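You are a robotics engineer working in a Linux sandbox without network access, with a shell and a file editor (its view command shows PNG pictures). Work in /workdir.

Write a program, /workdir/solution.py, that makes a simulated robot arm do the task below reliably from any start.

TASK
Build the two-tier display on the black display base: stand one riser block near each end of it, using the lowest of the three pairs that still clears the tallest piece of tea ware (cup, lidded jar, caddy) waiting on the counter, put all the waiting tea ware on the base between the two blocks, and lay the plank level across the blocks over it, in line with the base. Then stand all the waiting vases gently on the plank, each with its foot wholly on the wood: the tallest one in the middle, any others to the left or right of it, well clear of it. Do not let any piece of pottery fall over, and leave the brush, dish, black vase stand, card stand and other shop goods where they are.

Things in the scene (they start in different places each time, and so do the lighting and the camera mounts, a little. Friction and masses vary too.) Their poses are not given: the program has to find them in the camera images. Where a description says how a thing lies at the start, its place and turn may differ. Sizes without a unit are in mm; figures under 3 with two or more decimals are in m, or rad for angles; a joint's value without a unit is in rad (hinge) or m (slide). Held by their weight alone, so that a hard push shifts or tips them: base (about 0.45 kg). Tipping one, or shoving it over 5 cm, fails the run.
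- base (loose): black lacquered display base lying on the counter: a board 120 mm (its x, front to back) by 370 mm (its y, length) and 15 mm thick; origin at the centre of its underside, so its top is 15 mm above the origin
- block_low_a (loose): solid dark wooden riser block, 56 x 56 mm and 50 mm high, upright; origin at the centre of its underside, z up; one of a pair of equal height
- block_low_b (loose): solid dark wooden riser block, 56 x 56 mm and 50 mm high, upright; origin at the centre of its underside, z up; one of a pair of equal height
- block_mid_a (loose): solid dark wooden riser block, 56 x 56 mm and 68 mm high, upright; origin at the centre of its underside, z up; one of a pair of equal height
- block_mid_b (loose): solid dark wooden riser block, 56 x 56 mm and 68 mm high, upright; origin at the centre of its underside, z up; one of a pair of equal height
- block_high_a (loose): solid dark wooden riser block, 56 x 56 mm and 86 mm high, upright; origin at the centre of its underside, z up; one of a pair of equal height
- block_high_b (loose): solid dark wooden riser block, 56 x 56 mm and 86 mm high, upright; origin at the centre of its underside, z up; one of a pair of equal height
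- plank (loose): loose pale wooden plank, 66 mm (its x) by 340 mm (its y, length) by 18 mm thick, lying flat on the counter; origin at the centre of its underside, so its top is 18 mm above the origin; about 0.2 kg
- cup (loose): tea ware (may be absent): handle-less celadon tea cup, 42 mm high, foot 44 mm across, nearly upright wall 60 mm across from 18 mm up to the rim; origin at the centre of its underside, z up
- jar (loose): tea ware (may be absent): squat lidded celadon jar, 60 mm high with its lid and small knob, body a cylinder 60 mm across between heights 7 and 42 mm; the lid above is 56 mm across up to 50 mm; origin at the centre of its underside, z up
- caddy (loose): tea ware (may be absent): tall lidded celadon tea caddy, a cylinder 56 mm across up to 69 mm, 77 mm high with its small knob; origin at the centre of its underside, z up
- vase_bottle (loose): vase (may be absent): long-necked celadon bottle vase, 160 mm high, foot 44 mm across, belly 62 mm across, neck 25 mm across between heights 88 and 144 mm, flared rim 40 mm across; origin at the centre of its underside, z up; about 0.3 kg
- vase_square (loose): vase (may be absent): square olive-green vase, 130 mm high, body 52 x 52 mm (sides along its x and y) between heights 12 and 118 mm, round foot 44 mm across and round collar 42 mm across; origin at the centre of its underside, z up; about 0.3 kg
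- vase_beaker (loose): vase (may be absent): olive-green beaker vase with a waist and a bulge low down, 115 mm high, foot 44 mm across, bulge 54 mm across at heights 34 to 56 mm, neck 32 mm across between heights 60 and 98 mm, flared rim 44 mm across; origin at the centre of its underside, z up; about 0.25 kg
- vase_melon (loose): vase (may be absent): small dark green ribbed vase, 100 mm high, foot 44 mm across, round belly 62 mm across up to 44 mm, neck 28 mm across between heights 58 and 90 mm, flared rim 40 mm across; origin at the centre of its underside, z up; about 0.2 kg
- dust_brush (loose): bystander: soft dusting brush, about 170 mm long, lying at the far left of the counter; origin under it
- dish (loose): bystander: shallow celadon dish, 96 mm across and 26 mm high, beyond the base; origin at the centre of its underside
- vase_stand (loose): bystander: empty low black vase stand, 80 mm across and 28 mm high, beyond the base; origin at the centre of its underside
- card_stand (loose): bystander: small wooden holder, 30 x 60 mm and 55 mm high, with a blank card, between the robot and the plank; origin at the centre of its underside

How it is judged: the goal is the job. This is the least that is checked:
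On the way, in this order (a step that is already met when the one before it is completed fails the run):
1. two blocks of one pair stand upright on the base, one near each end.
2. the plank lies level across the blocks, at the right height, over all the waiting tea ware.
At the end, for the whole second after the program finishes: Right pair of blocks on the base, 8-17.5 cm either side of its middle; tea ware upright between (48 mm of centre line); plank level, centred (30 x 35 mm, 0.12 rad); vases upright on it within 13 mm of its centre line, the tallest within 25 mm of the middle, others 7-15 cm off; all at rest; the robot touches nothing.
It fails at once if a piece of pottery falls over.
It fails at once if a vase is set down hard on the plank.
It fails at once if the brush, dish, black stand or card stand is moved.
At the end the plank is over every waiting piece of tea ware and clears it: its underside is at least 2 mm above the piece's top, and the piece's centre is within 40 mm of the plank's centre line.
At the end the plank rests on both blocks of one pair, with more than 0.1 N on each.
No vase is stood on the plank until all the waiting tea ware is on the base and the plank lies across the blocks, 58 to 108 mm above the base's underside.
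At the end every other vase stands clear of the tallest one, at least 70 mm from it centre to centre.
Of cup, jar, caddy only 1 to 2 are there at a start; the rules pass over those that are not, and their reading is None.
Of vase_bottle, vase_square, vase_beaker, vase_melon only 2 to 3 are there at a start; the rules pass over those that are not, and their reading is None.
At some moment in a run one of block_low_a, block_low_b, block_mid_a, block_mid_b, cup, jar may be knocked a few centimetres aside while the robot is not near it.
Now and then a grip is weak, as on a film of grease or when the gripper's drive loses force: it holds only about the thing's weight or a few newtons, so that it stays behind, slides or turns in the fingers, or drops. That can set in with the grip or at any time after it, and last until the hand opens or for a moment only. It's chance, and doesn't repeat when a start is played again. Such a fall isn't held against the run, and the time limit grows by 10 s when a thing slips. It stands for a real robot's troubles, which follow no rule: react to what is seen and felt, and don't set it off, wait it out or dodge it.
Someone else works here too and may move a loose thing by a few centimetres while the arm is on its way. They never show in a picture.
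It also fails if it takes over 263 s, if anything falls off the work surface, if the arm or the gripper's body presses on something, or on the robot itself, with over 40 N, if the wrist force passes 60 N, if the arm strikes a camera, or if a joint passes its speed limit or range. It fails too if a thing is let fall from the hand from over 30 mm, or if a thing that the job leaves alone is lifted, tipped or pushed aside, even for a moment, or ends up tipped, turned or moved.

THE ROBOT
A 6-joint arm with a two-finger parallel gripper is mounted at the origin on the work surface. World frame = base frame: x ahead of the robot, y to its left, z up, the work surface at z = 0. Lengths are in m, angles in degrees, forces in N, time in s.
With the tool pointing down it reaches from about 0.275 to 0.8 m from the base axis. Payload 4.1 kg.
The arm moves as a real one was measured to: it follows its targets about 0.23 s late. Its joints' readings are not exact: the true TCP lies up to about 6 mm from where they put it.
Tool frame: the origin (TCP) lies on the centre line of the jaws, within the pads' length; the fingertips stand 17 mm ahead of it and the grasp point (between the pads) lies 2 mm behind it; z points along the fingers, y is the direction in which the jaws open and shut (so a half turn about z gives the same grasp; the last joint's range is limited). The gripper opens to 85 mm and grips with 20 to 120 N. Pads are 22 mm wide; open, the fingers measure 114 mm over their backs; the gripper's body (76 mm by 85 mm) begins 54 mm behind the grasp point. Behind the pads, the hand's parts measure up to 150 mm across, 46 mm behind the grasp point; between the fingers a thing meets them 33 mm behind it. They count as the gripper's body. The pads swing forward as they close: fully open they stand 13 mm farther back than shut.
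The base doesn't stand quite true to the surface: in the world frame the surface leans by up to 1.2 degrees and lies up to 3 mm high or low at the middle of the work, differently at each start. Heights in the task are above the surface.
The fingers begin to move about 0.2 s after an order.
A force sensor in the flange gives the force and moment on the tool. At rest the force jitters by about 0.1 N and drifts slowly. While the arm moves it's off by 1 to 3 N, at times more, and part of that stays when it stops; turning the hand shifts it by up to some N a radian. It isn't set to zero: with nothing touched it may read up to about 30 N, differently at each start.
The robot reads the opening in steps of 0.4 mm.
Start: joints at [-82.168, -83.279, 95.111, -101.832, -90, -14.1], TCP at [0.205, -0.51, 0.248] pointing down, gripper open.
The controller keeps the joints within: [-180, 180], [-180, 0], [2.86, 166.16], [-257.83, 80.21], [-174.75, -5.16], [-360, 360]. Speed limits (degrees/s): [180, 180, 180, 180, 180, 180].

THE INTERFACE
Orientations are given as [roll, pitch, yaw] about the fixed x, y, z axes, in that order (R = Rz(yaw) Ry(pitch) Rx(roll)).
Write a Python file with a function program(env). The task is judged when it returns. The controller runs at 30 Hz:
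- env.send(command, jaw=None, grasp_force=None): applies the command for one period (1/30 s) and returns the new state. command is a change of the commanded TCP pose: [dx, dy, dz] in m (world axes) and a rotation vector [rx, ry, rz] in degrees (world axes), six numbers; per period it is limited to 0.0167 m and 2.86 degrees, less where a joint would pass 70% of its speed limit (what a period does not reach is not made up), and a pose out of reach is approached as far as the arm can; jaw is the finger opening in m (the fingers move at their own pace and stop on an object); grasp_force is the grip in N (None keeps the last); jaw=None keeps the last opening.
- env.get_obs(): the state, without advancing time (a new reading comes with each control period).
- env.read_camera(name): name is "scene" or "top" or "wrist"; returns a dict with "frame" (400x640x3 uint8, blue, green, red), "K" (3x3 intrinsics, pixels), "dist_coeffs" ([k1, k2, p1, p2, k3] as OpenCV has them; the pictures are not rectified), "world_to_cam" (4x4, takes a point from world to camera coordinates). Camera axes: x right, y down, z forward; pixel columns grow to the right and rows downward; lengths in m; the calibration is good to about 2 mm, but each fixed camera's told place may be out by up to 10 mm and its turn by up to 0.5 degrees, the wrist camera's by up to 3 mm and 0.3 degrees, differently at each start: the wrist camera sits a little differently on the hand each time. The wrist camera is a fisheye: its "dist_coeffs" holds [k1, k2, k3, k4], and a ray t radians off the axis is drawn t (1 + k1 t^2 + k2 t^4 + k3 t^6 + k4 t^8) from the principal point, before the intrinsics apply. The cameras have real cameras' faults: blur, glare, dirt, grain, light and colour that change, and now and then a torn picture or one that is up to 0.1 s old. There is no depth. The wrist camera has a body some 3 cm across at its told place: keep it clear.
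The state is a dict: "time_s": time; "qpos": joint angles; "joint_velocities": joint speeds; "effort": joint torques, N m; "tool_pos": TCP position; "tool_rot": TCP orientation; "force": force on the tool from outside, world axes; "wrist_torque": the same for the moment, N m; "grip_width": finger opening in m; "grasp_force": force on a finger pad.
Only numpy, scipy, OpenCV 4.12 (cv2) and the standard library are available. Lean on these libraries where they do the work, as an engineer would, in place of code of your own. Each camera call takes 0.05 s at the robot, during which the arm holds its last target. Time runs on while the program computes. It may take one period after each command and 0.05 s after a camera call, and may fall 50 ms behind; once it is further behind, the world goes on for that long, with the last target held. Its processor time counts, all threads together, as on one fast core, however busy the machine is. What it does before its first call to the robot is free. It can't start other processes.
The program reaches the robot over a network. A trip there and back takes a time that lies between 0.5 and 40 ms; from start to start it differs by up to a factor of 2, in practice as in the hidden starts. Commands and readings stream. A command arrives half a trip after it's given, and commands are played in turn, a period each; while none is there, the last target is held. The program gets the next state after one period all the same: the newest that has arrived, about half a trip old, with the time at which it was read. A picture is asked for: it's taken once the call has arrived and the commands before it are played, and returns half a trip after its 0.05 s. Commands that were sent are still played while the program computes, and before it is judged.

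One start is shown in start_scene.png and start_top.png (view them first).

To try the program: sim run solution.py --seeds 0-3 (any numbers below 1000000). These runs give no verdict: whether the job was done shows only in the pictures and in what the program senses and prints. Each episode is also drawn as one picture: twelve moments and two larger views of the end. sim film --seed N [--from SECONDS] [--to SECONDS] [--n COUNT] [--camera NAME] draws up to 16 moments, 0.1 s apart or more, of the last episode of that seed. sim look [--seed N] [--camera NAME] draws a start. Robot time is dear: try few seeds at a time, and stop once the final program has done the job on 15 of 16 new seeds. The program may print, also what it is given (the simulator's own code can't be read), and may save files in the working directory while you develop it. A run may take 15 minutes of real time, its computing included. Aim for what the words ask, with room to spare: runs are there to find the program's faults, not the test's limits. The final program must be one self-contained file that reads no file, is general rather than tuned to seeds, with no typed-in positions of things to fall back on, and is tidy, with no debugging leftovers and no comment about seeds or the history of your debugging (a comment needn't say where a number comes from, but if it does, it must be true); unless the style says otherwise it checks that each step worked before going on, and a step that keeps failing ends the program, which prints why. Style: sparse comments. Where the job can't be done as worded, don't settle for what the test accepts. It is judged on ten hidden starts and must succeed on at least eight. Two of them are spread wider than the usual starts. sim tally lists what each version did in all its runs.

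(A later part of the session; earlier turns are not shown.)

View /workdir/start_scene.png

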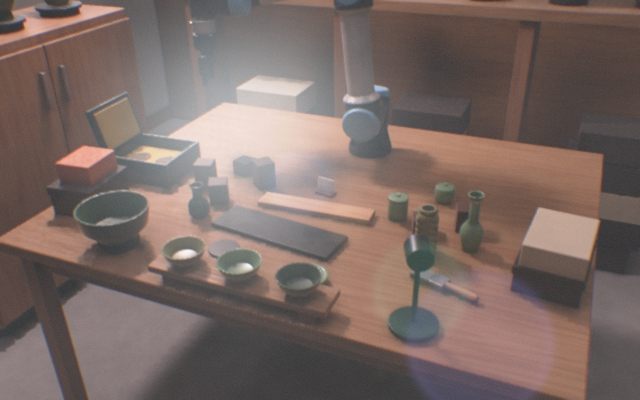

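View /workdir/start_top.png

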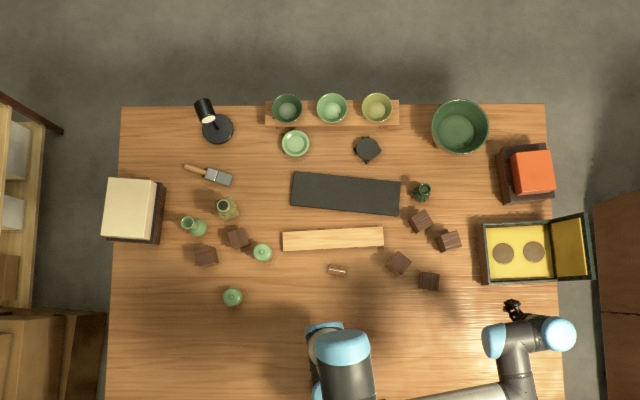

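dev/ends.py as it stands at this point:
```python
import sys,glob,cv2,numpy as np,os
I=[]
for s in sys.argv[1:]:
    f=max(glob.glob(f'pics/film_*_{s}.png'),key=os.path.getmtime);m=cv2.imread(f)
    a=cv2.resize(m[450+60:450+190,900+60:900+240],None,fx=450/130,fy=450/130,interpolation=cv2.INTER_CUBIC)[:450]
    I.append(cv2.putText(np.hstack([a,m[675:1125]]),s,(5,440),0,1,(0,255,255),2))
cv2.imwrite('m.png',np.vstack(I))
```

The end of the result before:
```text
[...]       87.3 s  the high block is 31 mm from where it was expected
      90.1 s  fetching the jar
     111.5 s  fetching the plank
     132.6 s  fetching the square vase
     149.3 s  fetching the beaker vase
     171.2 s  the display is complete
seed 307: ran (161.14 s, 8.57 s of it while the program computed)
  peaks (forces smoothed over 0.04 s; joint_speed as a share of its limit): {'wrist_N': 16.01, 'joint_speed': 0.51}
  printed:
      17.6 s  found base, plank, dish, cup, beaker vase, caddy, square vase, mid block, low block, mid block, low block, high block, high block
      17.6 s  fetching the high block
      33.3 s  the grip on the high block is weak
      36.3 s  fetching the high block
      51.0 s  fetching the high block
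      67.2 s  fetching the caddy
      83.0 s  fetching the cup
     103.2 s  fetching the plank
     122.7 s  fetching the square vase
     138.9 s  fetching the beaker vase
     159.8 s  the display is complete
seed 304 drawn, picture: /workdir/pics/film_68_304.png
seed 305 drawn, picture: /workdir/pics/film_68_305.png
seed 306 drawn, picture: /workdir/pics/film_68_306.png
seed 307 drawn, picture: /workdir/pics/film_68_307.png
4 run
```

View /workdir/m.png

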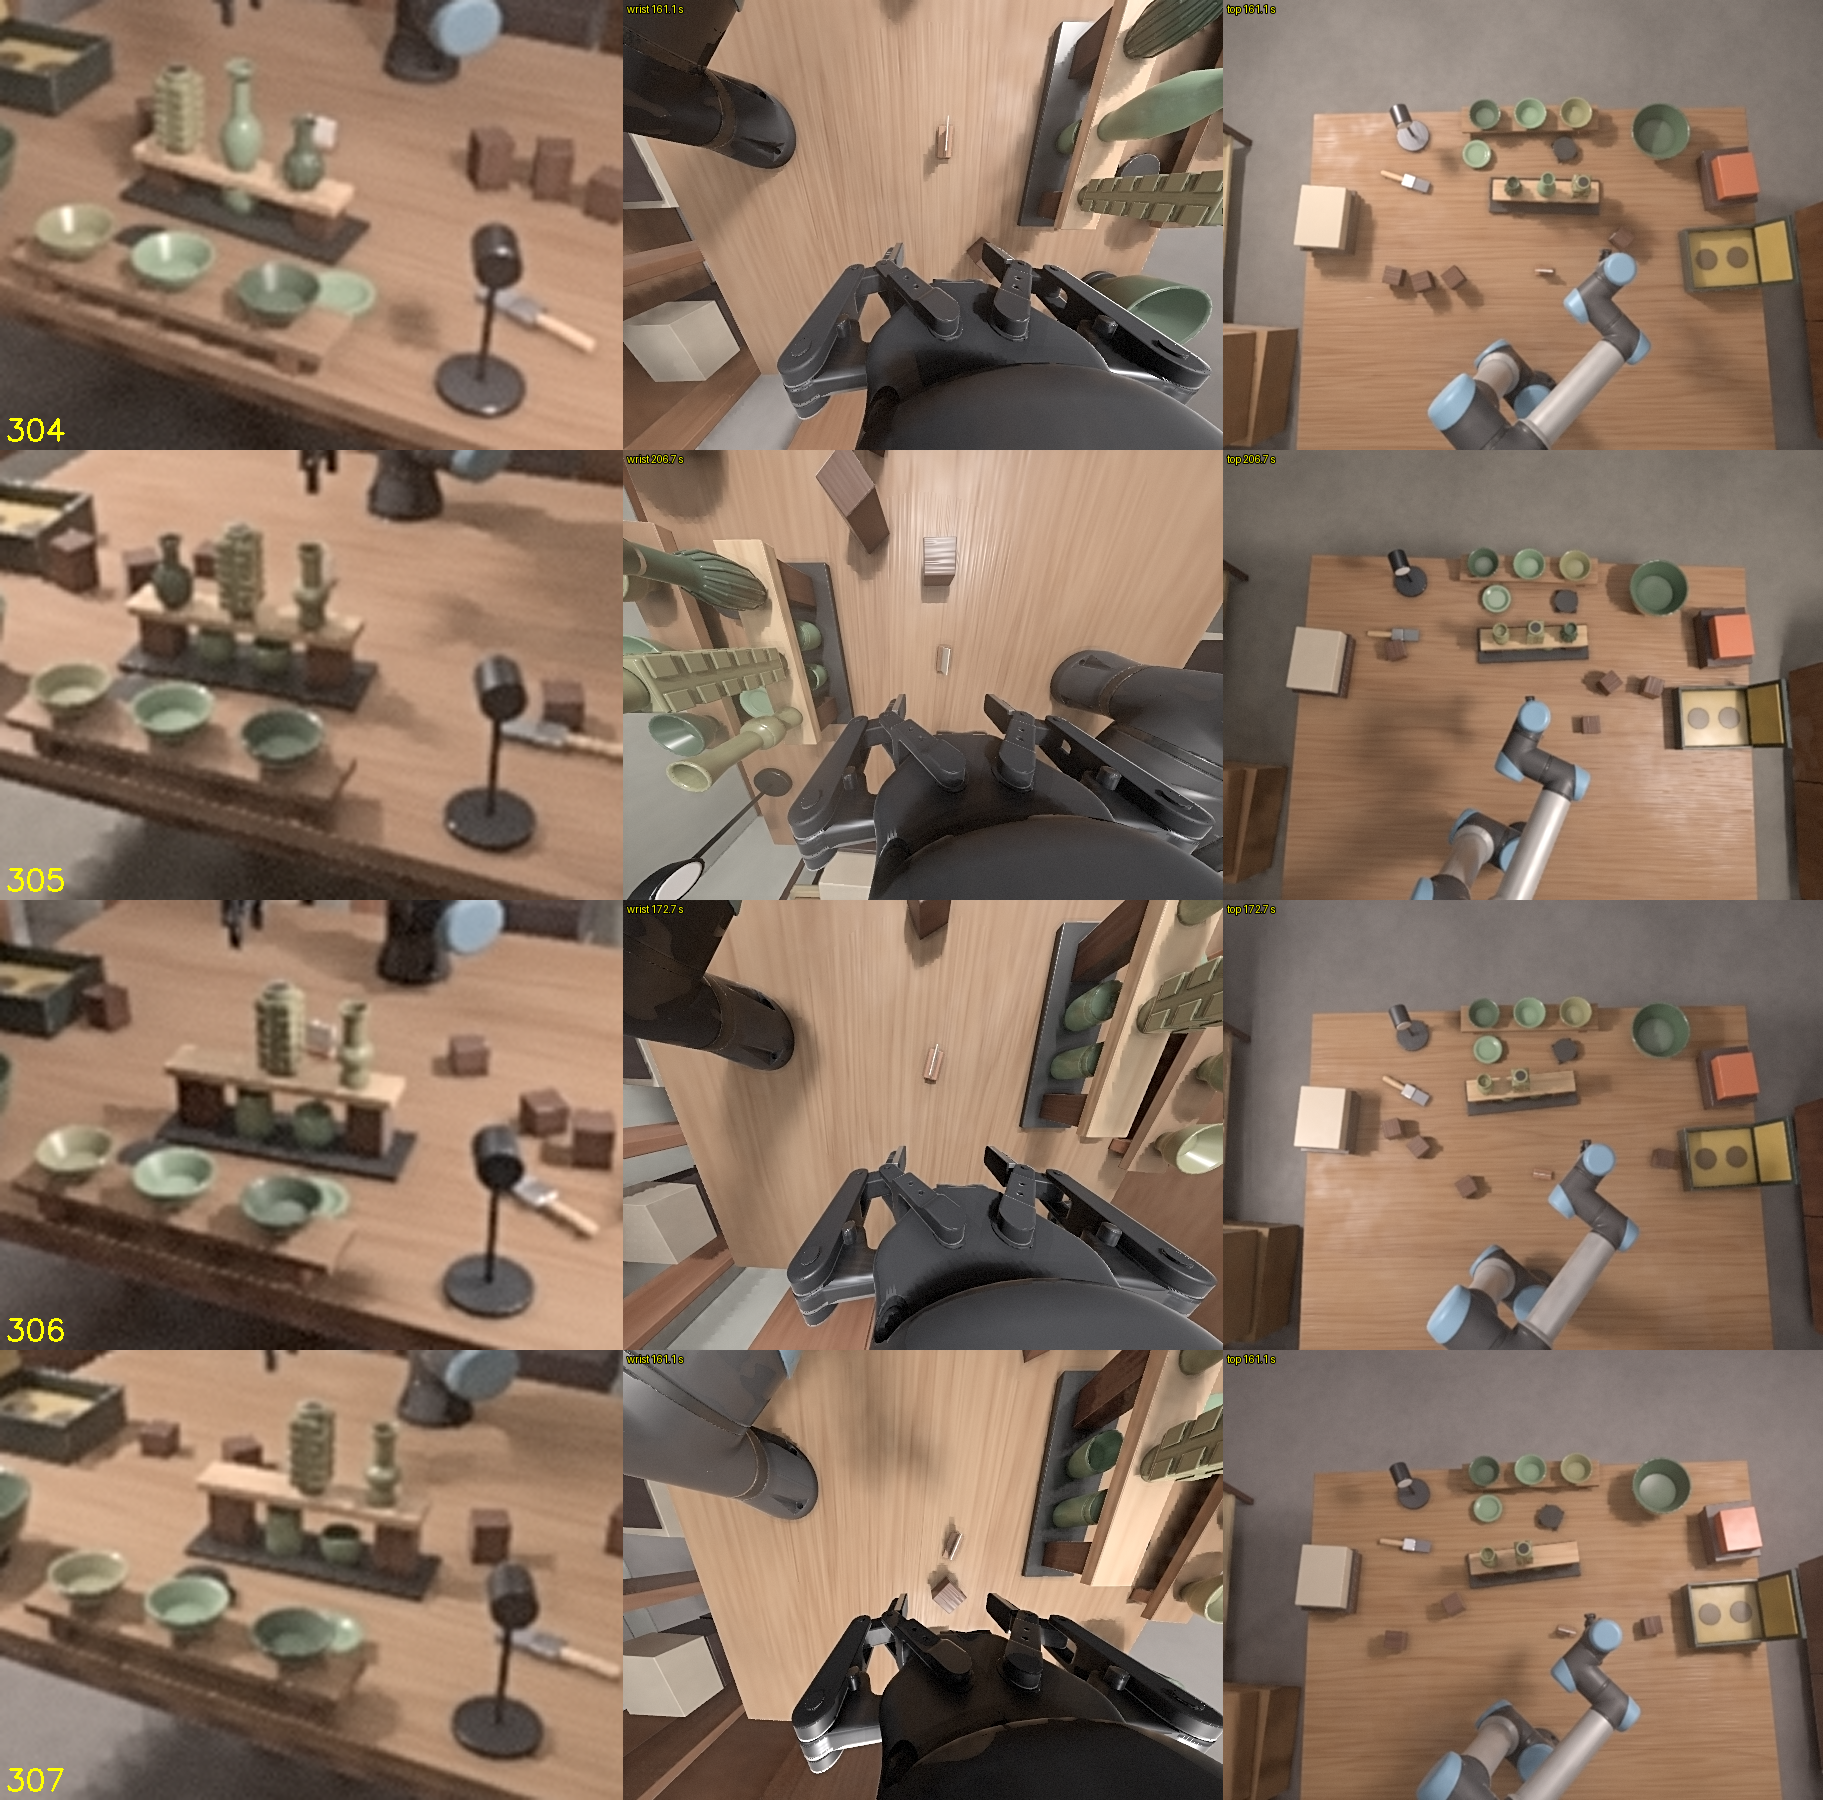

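```bash
cd /workdir && sim run solution.py --seeds 308-311 | tee dev/final7.txt | cut -c1-260; python3 dev/ends.py 308 309 310 311
```

View /workdir/m.png

```text
seed 308: ran (173.17 s, 9.38 s of it while the program computed)
  peaks (forces smoothed over 0.04 s; joint_speed as a share of its limit): {'wrist_N': 13.42, 'joint_speed': 0.51}; upsets: ['block_low_a was moved 21 mm at 27.3 s', 'block_low_b knocked at 45.9 s']
  printed:
      17.6 s  found base, plank, dish, caddy, jar, bottle vase, melon vase, square vase, high block, low block, high block, mid block, mid block, low block
      17.6 s  fetching the high block
      28.2 s  the low block is 21 mm from where it was expected
      41.2 s  fetching the high block
      58.2 s  fetching the jar
      75.7 s  fetching the caddy
      78.1 s  the low block is 52 mm from where it was expected
      96.7 s  fetching the plank
     116.9 s  fetching the bottle vase
     133.2 s  fetching the square vase
     149.3 s  fetching the melon vase
     171.8 s  the display is complete
seed 309: ran (154.37 s, 7.55 s of it while the program computed)
  peaks (forces smoothed over 0.04 s; joint_speed as a share of its limit): {'wrist_N': 11.68, 'joint_speed': 0.51}; upsets: ['block_low_a knocked at 36.1 s']
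  printed:
      17.6 s  found base, plank, dish, beaker vase, bottle vase, jar, square vase, mid block, high block, high block, low block, low block, mid block
      17.6 s  fetching the mid block
      40.1 s  fetching the mid block
      57.4 s  the low block is 43 mm from where it was expected
      57.4 s  fetching the jar
      78.3 s  fetching the plank
      97.9 s  fetching the bottle vase
     112.8 s  fetching the beaker vase
     130.3 s  fetching the square vase
     153.0 s  the display is complete
seed 310: ran (137.9 s, 6.92 s of it while the program computed)
  peaks (forces smoothed over 0.04 s; joint_speed as a share of its limit): {'wrist_N': 16.73, 'joint_speed': 0.51}
  printed:
      17.6 s  found base, plank, dish, bottle vase, jar, melon vase, high block, low block, high block, mid block, low block, mid block
      17.6 s  fetching the mid block
      41.5 s  fetching the mid block
      59.2 s  fetching the jar
      80.0 s  fetching the plank
      99.5 s  fetching the bottle vase
     114.9 s  fetching the melon vase
     136.6 s  the display is complete
seed 311: ran (156.87 s, 9.66 s of it while the program computed)
  peaks (forces smoothed over 0.04 s; joint_speed as a share of its limit): {'wrist_N': 17.49, 'joint_speed': 0.51}; upsets: ['block_low_b knocked at 33.3 s']
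  printed:
      17.6 s  found base, plank, dish, caddy, beaker vase, square vase, melon vase, high block, low block, mid block, low block, high block, mid block
      17.6 s  fetching the high block
      41.2 s  fetching the high block
      56.9 s  fetching the caddy
      77.6 s  fetching the plank
      97.8 s  fetching the square vase
     113.9 s  fetching the melon vase
     132.6 s  fetching the beaker vase
     155.5 s  the display is complete
seed 308 drawn, picture: /workdir/pics/film_72_308.png
seed 309 drawn, picture: /workdir/pics/film_72_309.png
seed 310 drawn, picture: /workdir/pics/film_72_310.png
seed 311 drawn, picture: /workdir/pics/film_72_311.png
4 run
```

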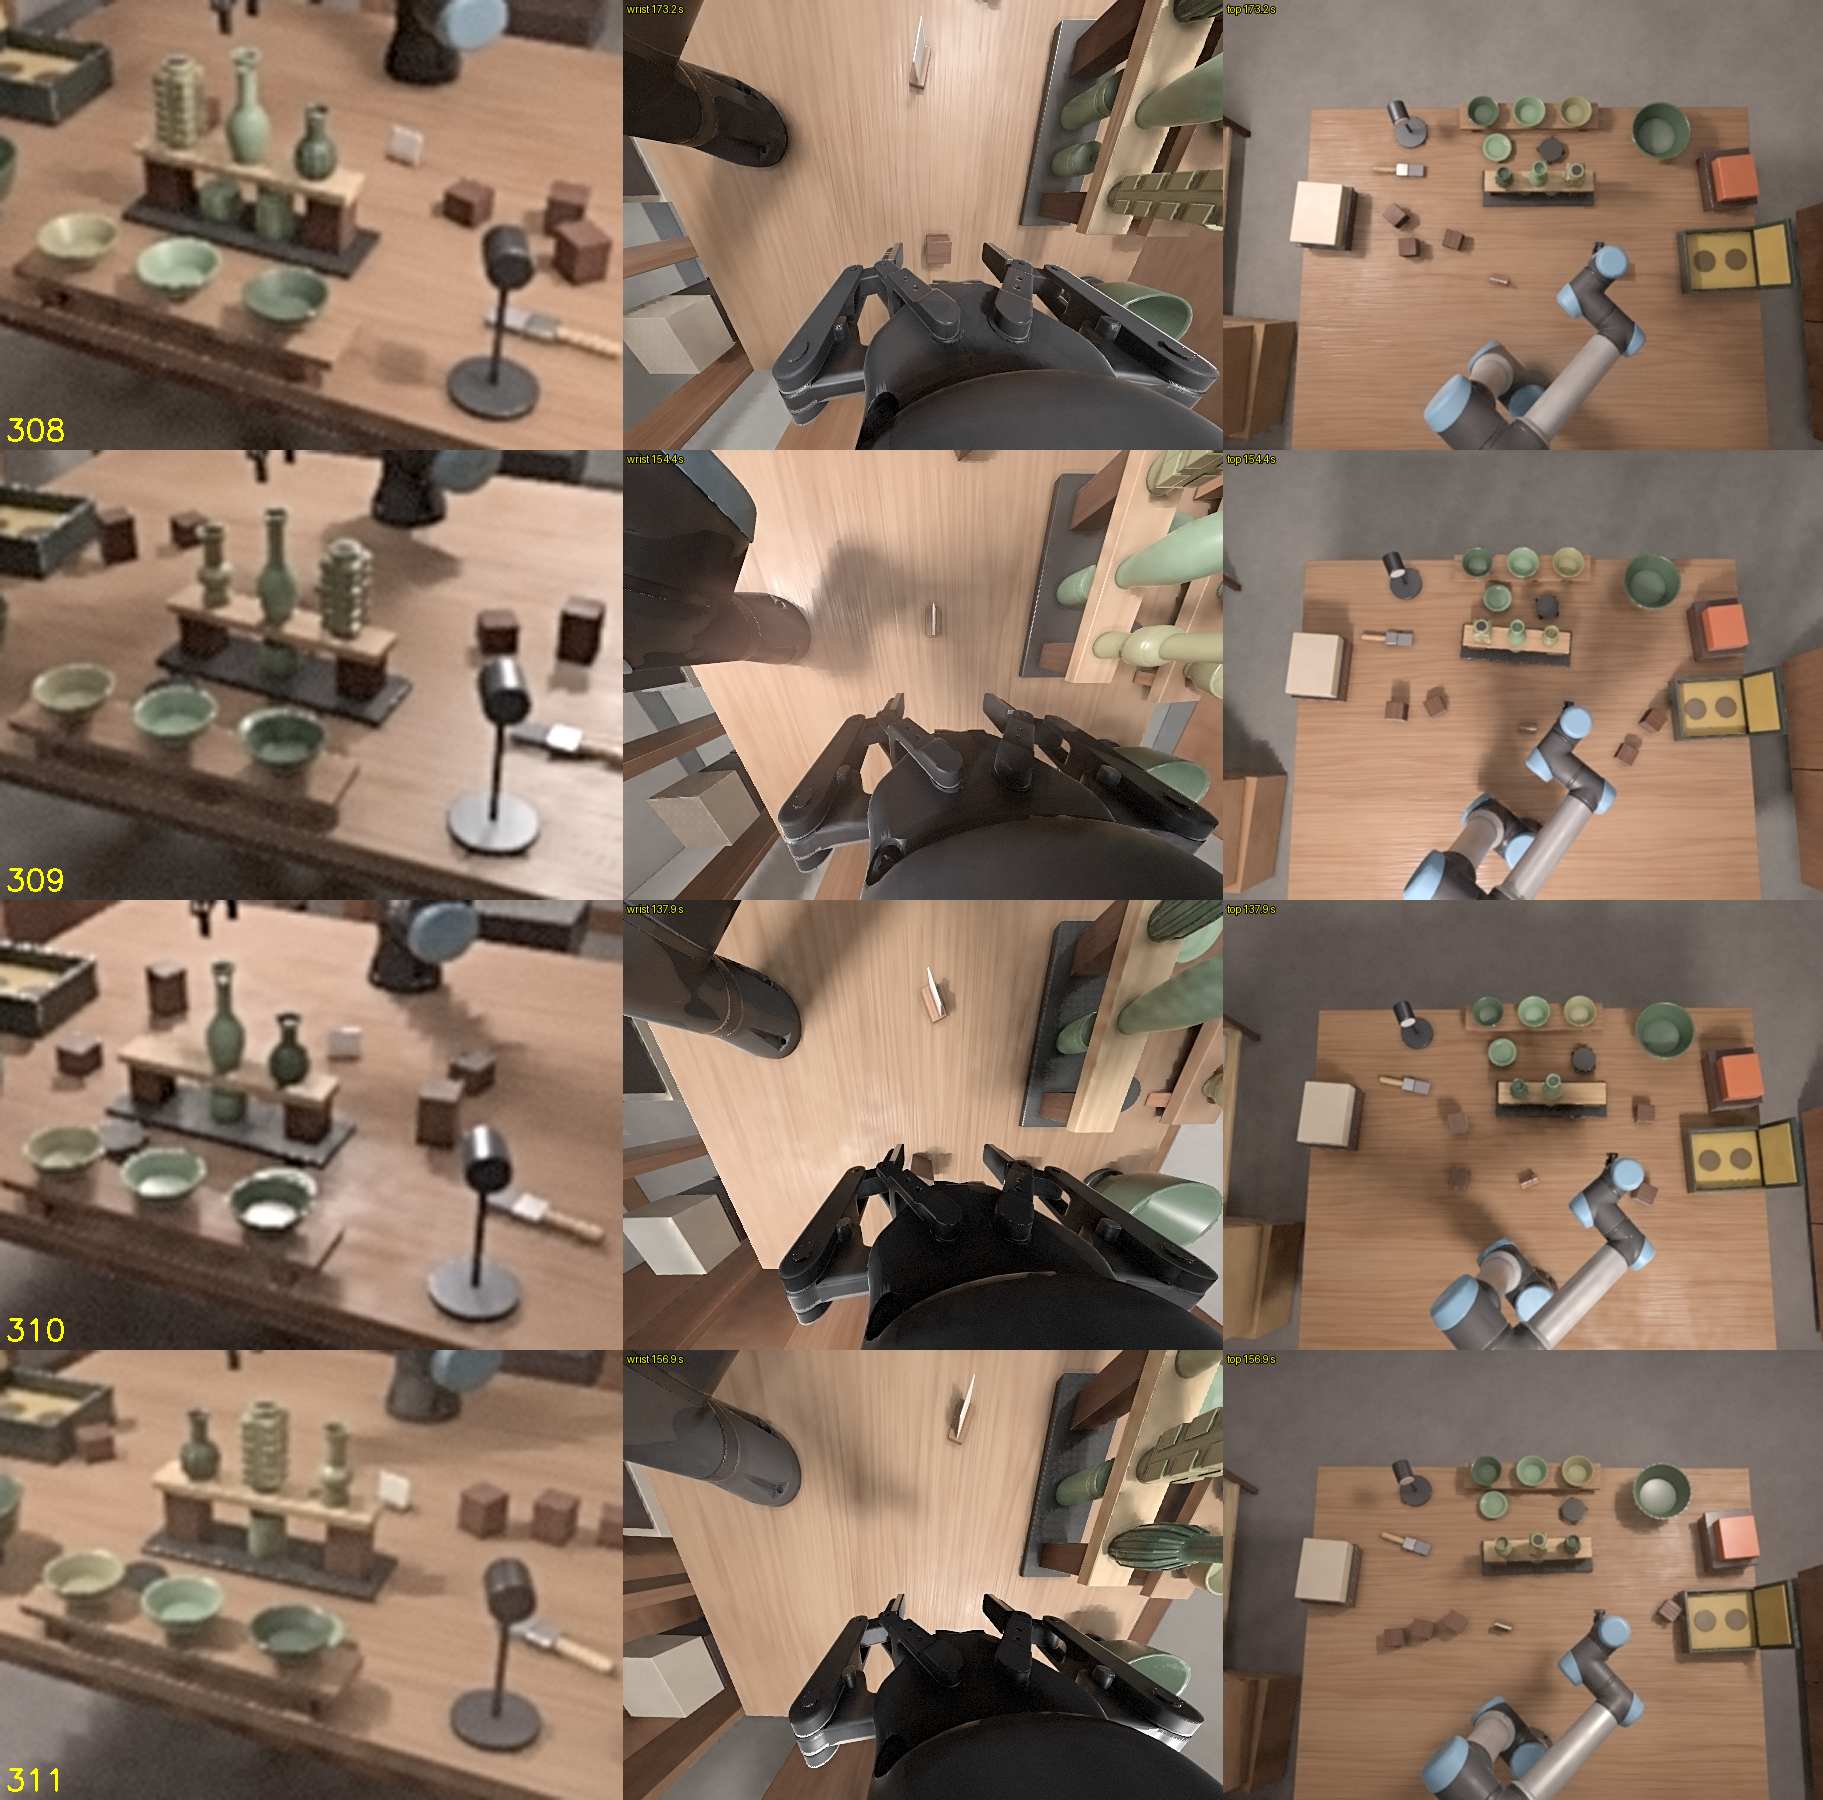

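```bash
cd /workdir && sim run solution.py --seeds 312-315 | tee dev/final8.txt | cut -c1-260; python3 dev/ends.py 312 313 314 315; sim tally | tail -7; cat dev/final[5-8].txt | grep -c "is weak"; cat dev/final[5-8].txt | grep -o "knocked at" | wc -l;  cat dev/final[5-8].txt | grep -o "was moved [0-9]*"; grep -nE "DBG|seed|LOG|open\(" solution.py; wc -l solution.py
```

View /workdir/m.png

```text
seed 312: ran (181.47 s, 8.48 s of it while the program computed)
  peaks (forces smoothed over 0.04 s; joint_speed as a share of its limit): {'wrist_N': 21.86, 'joint_speed': 0.51}; upsets: ['block_low_b knocked at 19.4 s', 'block_low_a was moved 31 mm at 26.6 s']
  printed:
      17.6 s  found base, plank, dish, caddy, beaker vase, square vase, melon vase, mid block, mid block, low block, high block, low block, high block
      17.6 s  fetching the high block
      26.0 s  the low block is 47 mm from where it was expected
      41.3 s  fetching the high block
      43.8 s  the low block is 38 mm from where it was expected
      58.0 s  fetching the caddy
      78.9 s  fetching the plank
      86.9 s  the grip on the plank is weak
      92.1 s  fetching the plank
      99.8 s  the grip on the plank is weak
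     105.9 s  fetching the plank
     124.5 s  fetching the square vase
     140.7 s  fetching the melon vase
     158.0 s  fetching the beaker vase
     180.1 s  the display is complete
seed 313: ran (144.16 s, 6.25 s of it while the program computed)
  peaks (forces smoothed over 0.04 s; joint_speed as a share of its limit): {'wrist_N': 15.1, 'joint_speed': 0.51}; upsets: ['block_low_a was moved 16 mm at 1.9 s', 'cup knocked at 49.4 s']
  printed:
      17.6 s  found base, plank, dish, cup, beaker vase, melon vase, high block, high block, mid block, low block, mid block, low block
      17.6 s  fetching the low block
      39.7 s  fetching the low block
      57.0 s  fetching the cup
      59.6 s  the cup is 45 mm from where it was expected
      78.1 s  fetching the plank
      98.0 s  fetching the beaker vase
     104.1 s  the grip on the beaker vase is weak
     107.7 s  the beaker vase was not felt to touch down
     110.0 s  fetching the beaker vase
     123.6 s  fetching the melon vase
     142.8 s  the display is complete
seed 314: ran (140.68 s, 9.66 s of it while the program computed)
  peaks (forces smoothed over 0.04 s; joint_speed as a share of its limit): {'wrist_N': 15.27, 'joint_speed': 0.51}; upsets: ['block_low_a was moved 18 mm at 26.3 s', 'block_mid_a knocked at 34.0 s']
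  printed:
      17.6 s  found base, plank, dish, cup, melon vase, square vase, mid block, mid block, low block, high block, high block, low block
      17.6 s  fetching the low block
      39.6 s  fetching the low block
      42.6 s  the low block is 16 mm from where it was expected
      58.1 s  fetching the cup
      80.8 s  fetching the plank
     101.6 s  fetching the square vase
     118.9 s  fetching the melon vase
     138.6 s  the display is complete
seed 315: ran (166.64 s, 9.35 s of it while the program computed)
  peaks (forces smoothed over 0.04 s; joint_speed as a share of its limit): {'wrist_N': 22.15, 'joint_speed': 0.51}; upsets: ['block_mid_a knocked at 54.4 s']
  printed:
      17.7 s  found base, plank, dish, caddy, beaker vase, square vase, melon vase, low block, high block, high block, mid block, low block, mid block
      17.7 s  fetching the high block
      30.4 s  the grip on the high block is weak
      35.0 s  fetching the high block
      49.1 s  fetching the high block
      65.3 s  fetching the caddy
      87.6 s  fetching the plank
     107.8 s  fetching the square vase
     125.7 s  fetching the melon vase
     129.0 s  the mid block is 72 mm from where it was expected
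     145.4 s  fetching the beaker vase
     165.3 s  the display is complete
seed 312 drawn, picture: /workdir/pics/film_76_312.png
seed 313 drawn, picture: /workdir/pics/film_76_313.png
seed 314 drawn, picture: /workdir/pics/film_76_314.png
seed 315 drawn, picture: /workdir/pics/film_76_315.png
4 run
version 9, dev/rec.py: 8 runs, on seeds 12,19,21-26; peak wrist force 21 N, highest fall 0 mm, largest shift of a thing to be left alone 0 mm
version 10, solution.py: 4 runs, on seeds 100-103; peak wrist force 25 N, highest fall 0 mm, largest shift of a thing to be left alone 0 mm
version 11, dev/rec.py: 1 runs, on seeds 102; peak wrist force 22 N, highest fall 0 mm, largest shift of a thing to be left alone 0 mm
version 12, solution.py: 8 runs, on seeds 102,104-110; peak wrist force 36 N, highest fall 4 mm, largest shift of a thing to be left alone 0 mm
version 13, solution.py: 4 runs, on seeds 200-203; peak wrist force 24 N, highest fall 0 mm, largest shift of a thing to be left alone 0 mm
version 14, dev/sv.py: 1 runs, on seeds 203; peak wrist force 2 N, highest fall 0 mm, largest shift of a thing to be left alone 0 mm
version 15, solution.py as it stands: 16 runs, on seeds 300-315; peak wrist force 22 N, highest fall 0 mm, largest shift of a thing to be left alone 14 mm
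9
9
was moved 15
was moved 23
was moved 35
was moved 32
was moved 31
was moved 21
was moved 31
was moved 16
was moved 18
1239 solution.py
```

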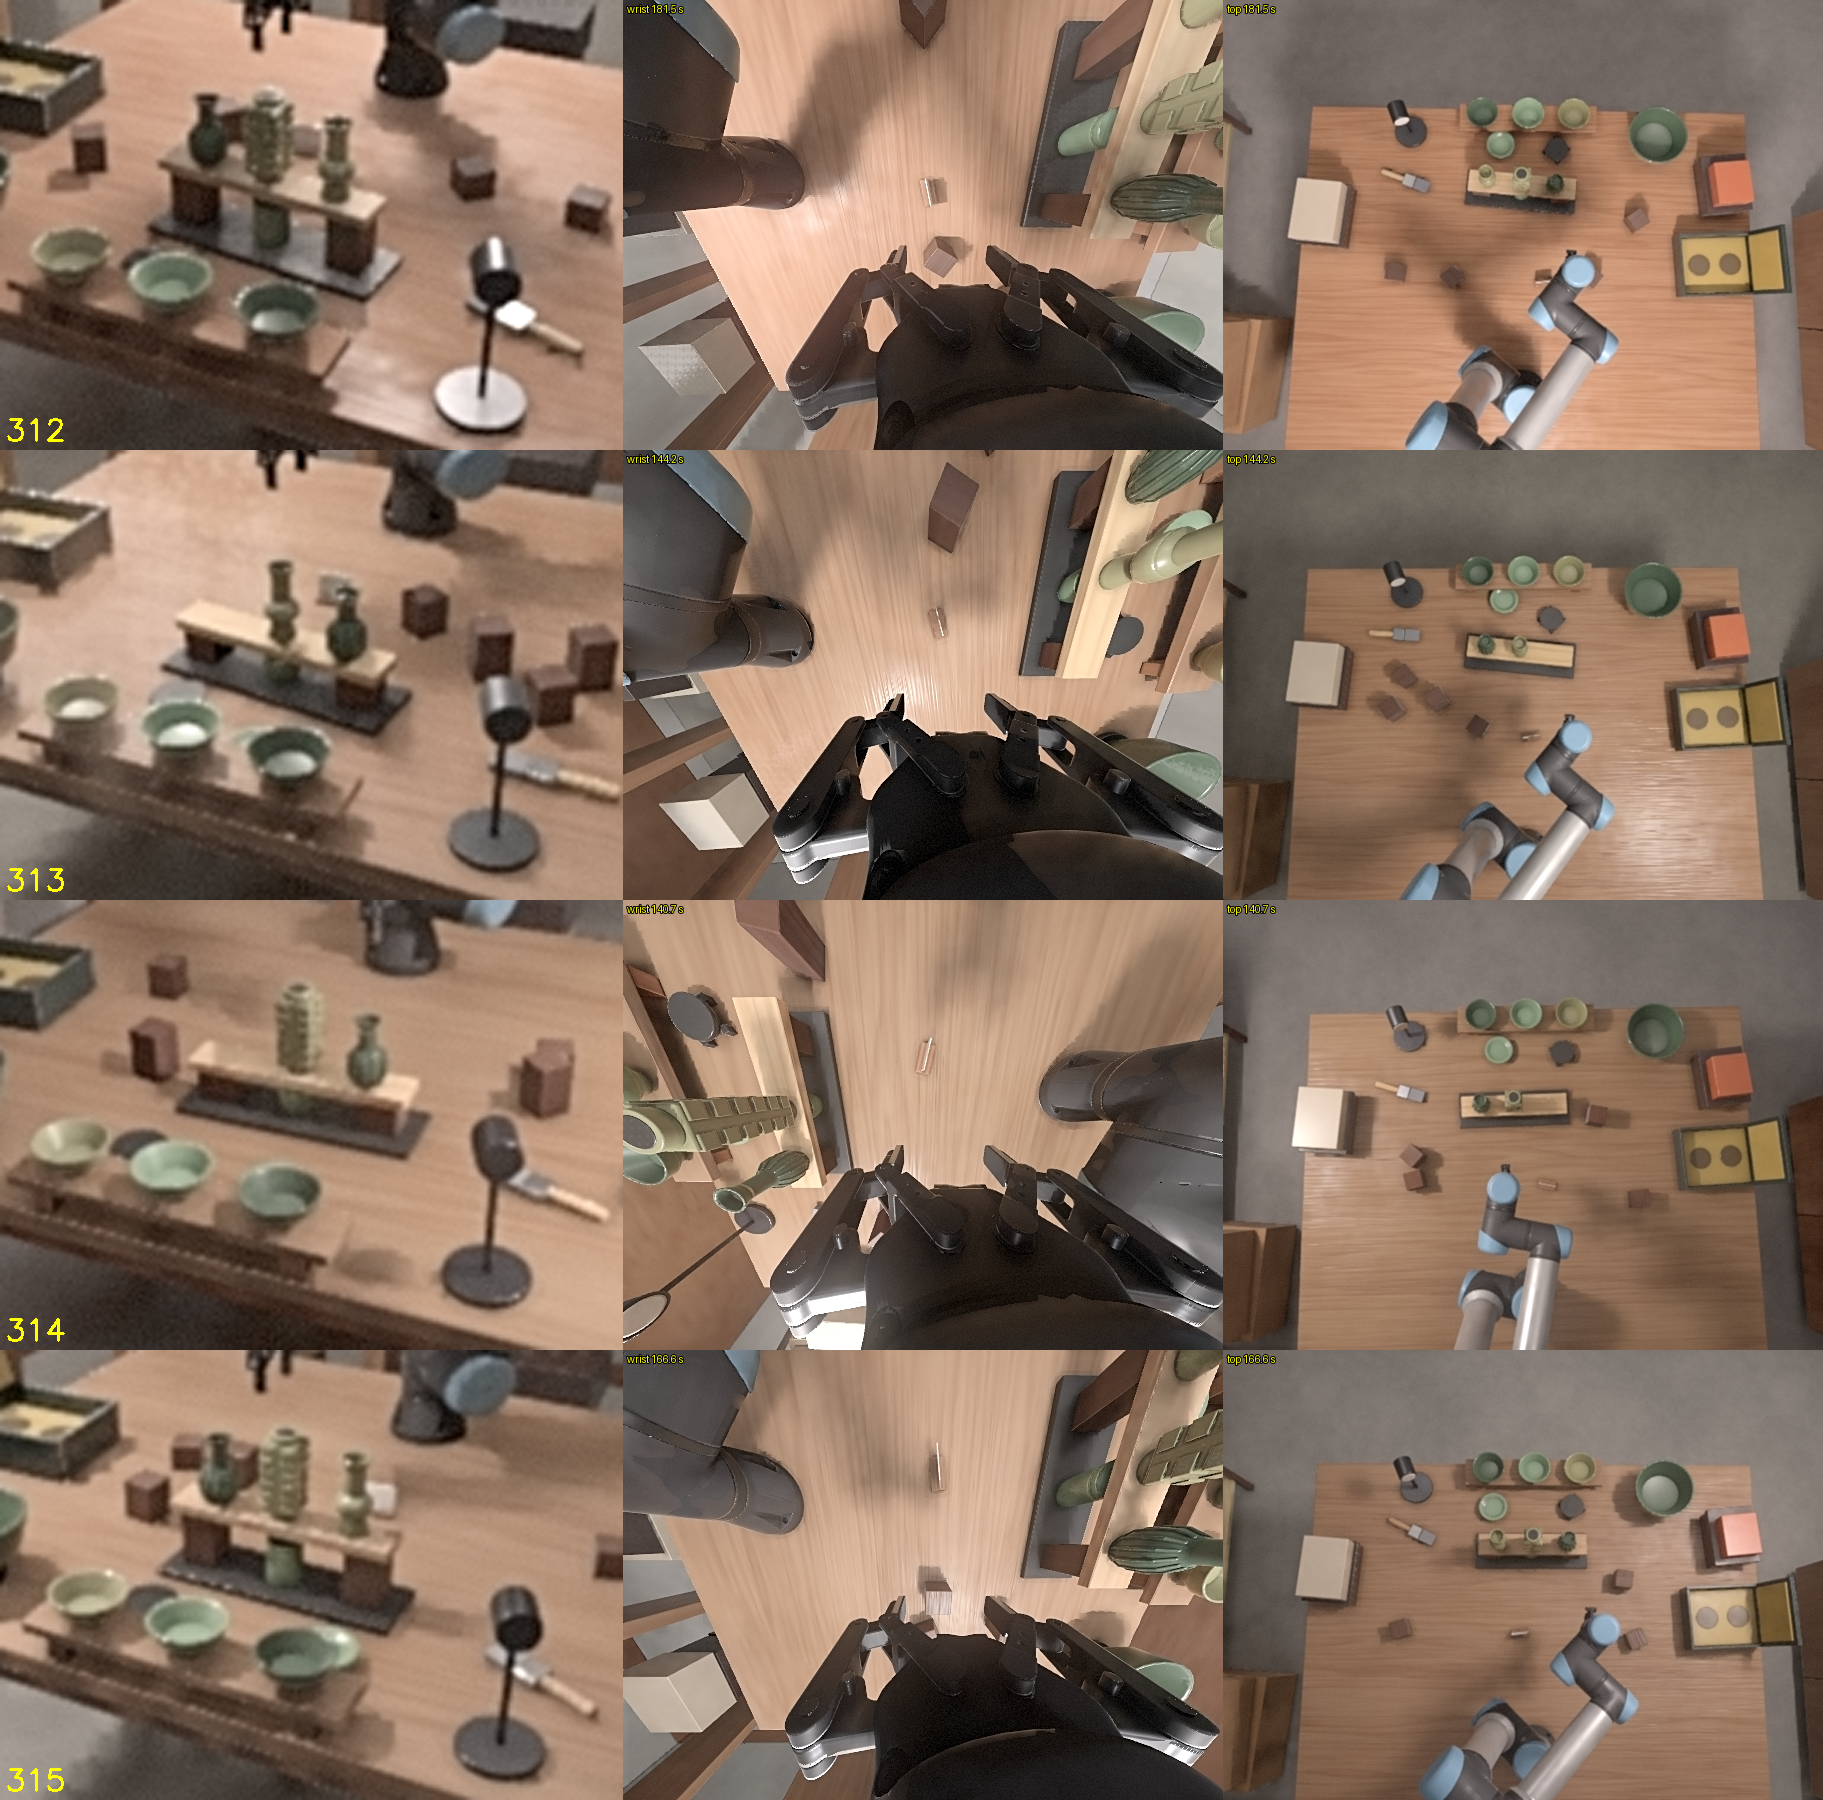

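```bash
cd /workdir && sim film --seed 305 --from 16.5 --to 18.5 --n 4 --camera top; sim film --seed 305 --n 2 --camera top; python3 -c "
import cv2,glob
for f in sorted(glob.glob('pics/part_*_305.png')): print(f,cv2.imread(f).shape)"
```

```text
picture: /workdir/pics/part_2_305.png
picture: /workdir/pics/part_3_305.png
pics/part_2_305.png (900, 1200, 3)
pics/part_3_305.png (450, 1200, 3)
```

View /workdir/pics/part_2_305.png

```bash
cd /workdir && for s in $(seq 300 315); do sim film --seed $s --n 2 --camera top >/dev/null; done; python3 - <<'E'
import cv2,glob,os,numpy as np
I=[]
for s in range(300,316):
    m=cv2.imread(max(glob.glob(f'pics/part_*_{s}.png'),key=os.path.getmtime)).astype(float)
    a,b=m[:,:600].mean(2),m[:,600:].mean(2)
    d=np.clip(128+2*(b-a),0,255).astype(np.uint8)[90:330,50:590]
    I.append(cv2.putText(np.ascontiguousarray(d),str(s),(5,230),0,.7,255,2))
cv2.imwrite('m.png',np.vstack([np.hstack(I[i:i+4]) for i in range(0,16,4)]))
E
```

View /workdir/m.png

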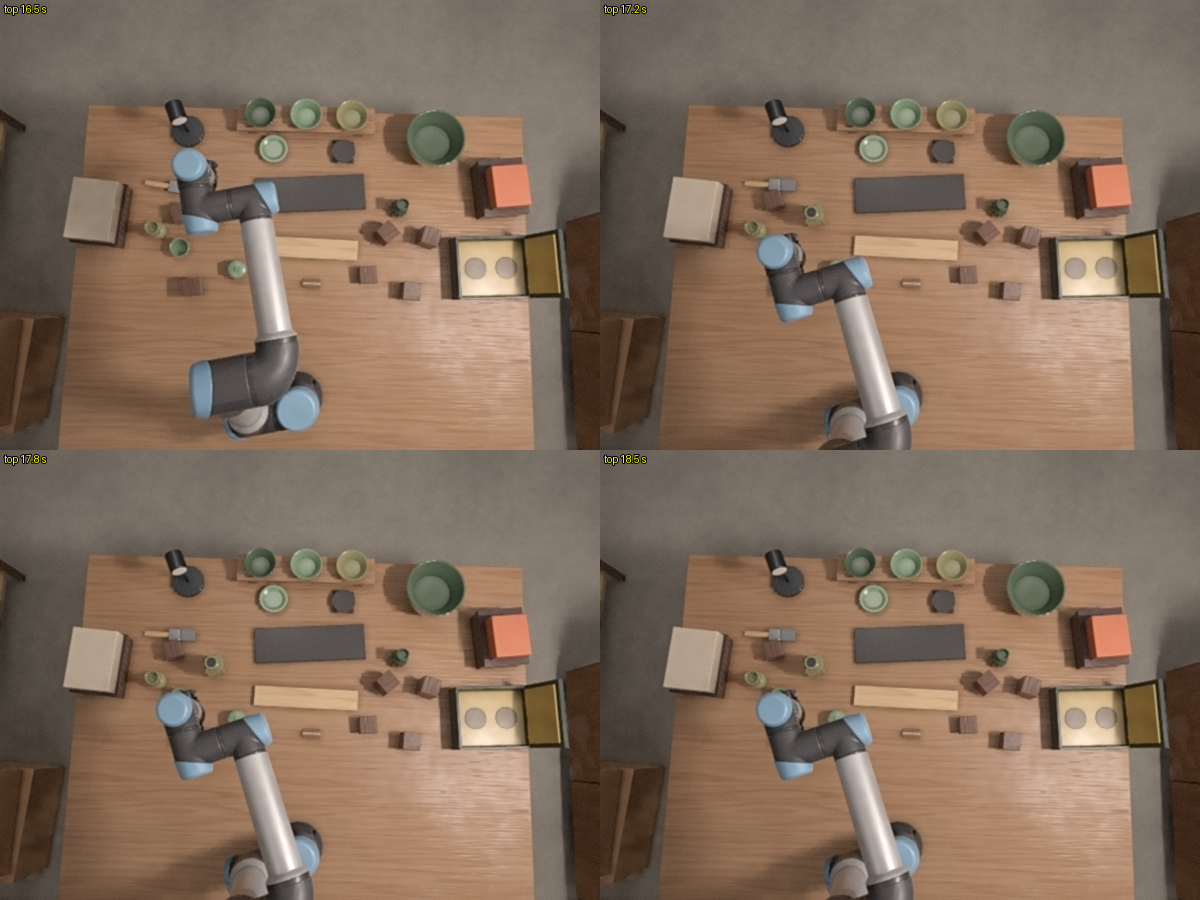

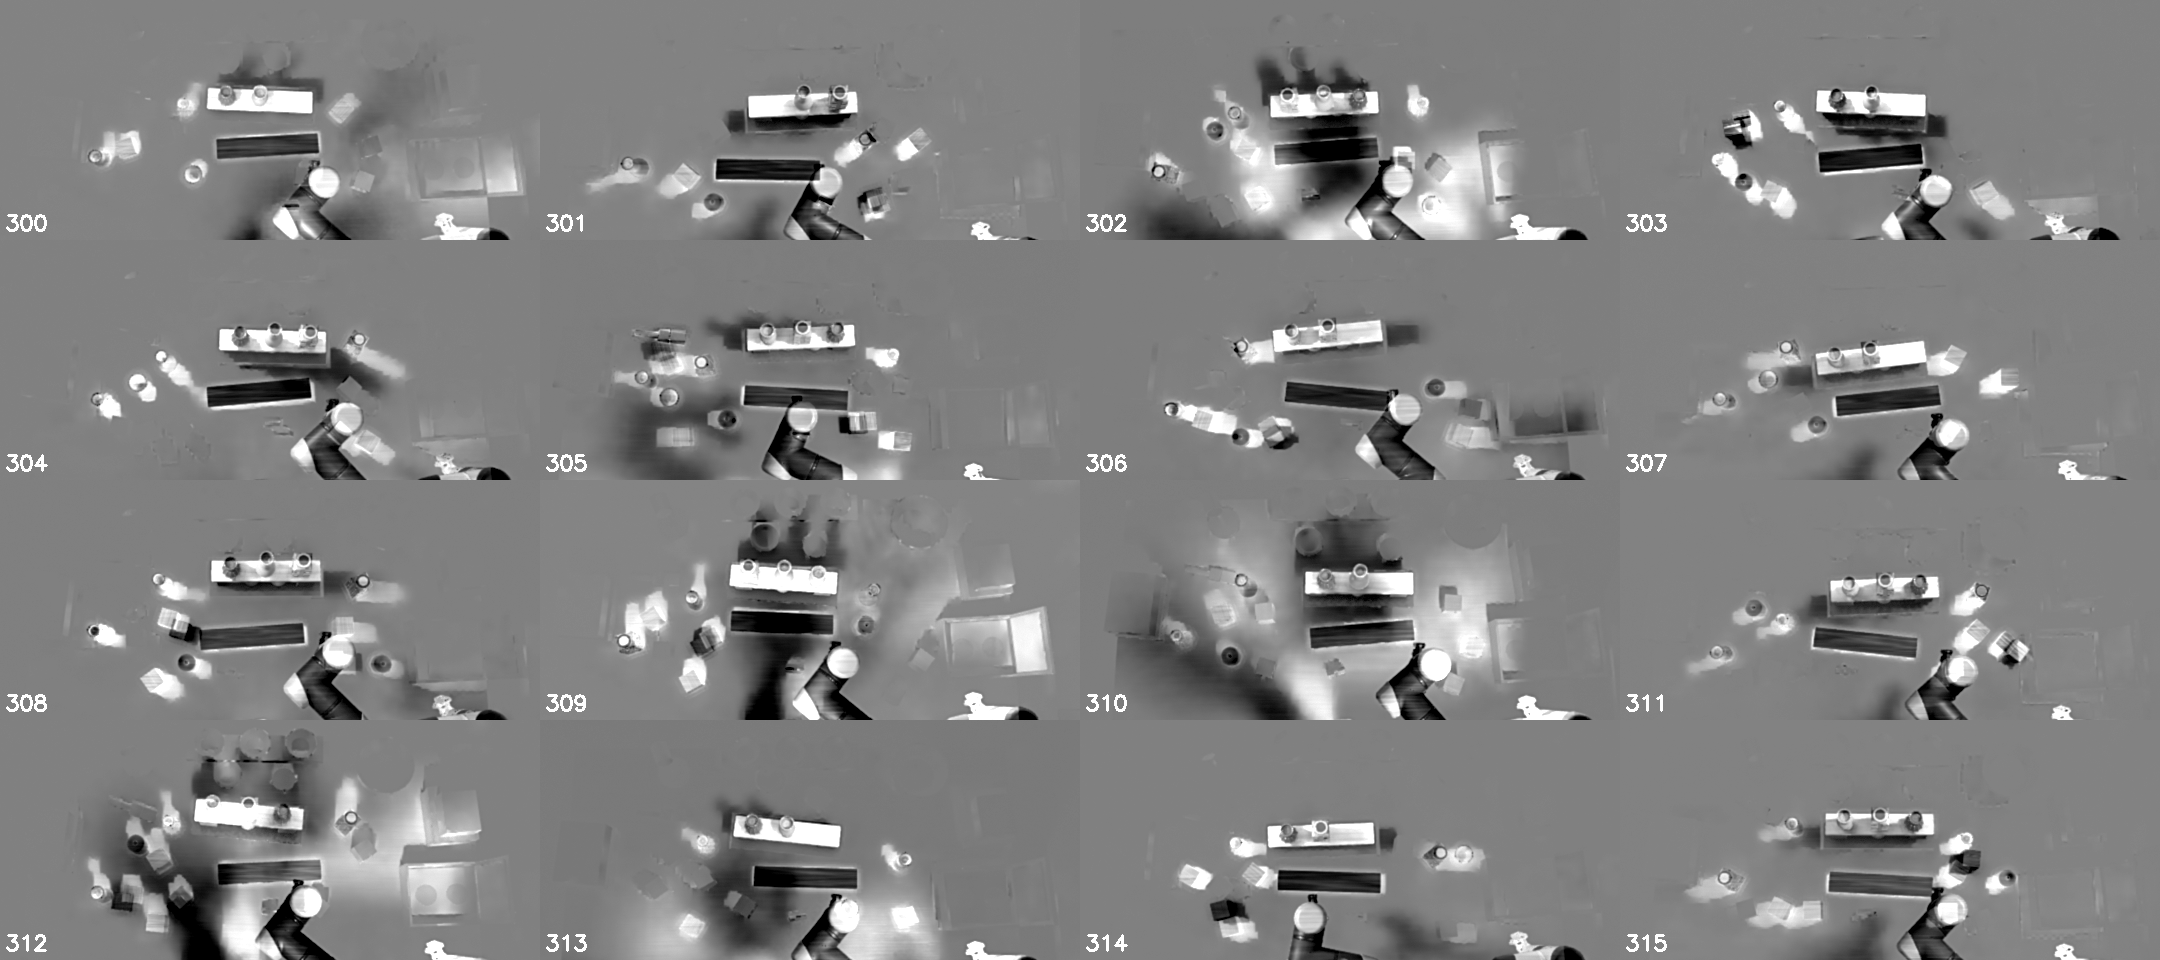

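```bash
cd /workdir && sim film --seed 305 --from 16.7 --to 17.4 --n 8 --camera scene; sim film --seed 305 --from 17.8 --to 206 --n 2 --camera top; python3 - <<'E'
import cv2,glob,os,numpy as np
f=sorted(glob.glob('pics/part_*_305.png'),key=os.path.getmtime)
a=cv2.imread(f[-2]);b=cv2.imread(f[-1]);c=cv2.imread(f[-3]);print(a.shape,b.shape)
cr=lambda m,x:cv2.resize(m[160:230,x+130:x+230],None,fx=4,fy=4,interpolation=cv2.INTER_CUBIC)
row=np.hstack([cr(c,0),cr(b,0),cr(b,600)])
cv2.imwrite('m.png',np.vstack([a,row[:,:a.shape[1]]]))
E
```

View /workdir/m.png

```text
picture: /workdir/pics/part_20_305.png
picture: /workdir/pics/part_21_305.png
(900, 1200, 3) (450, 1200, 3)
```

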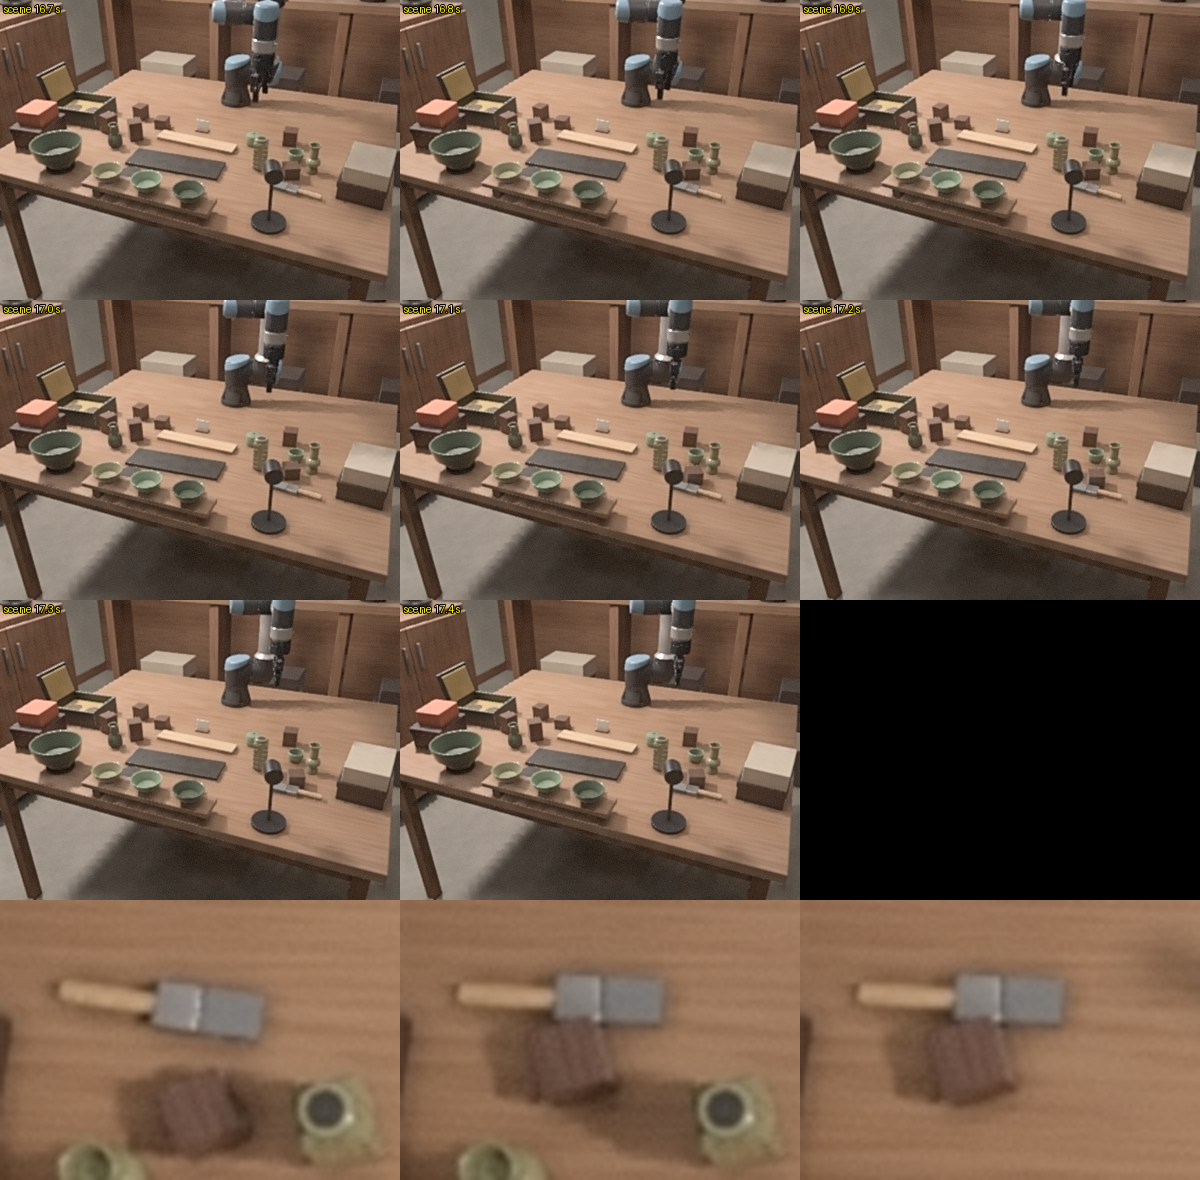

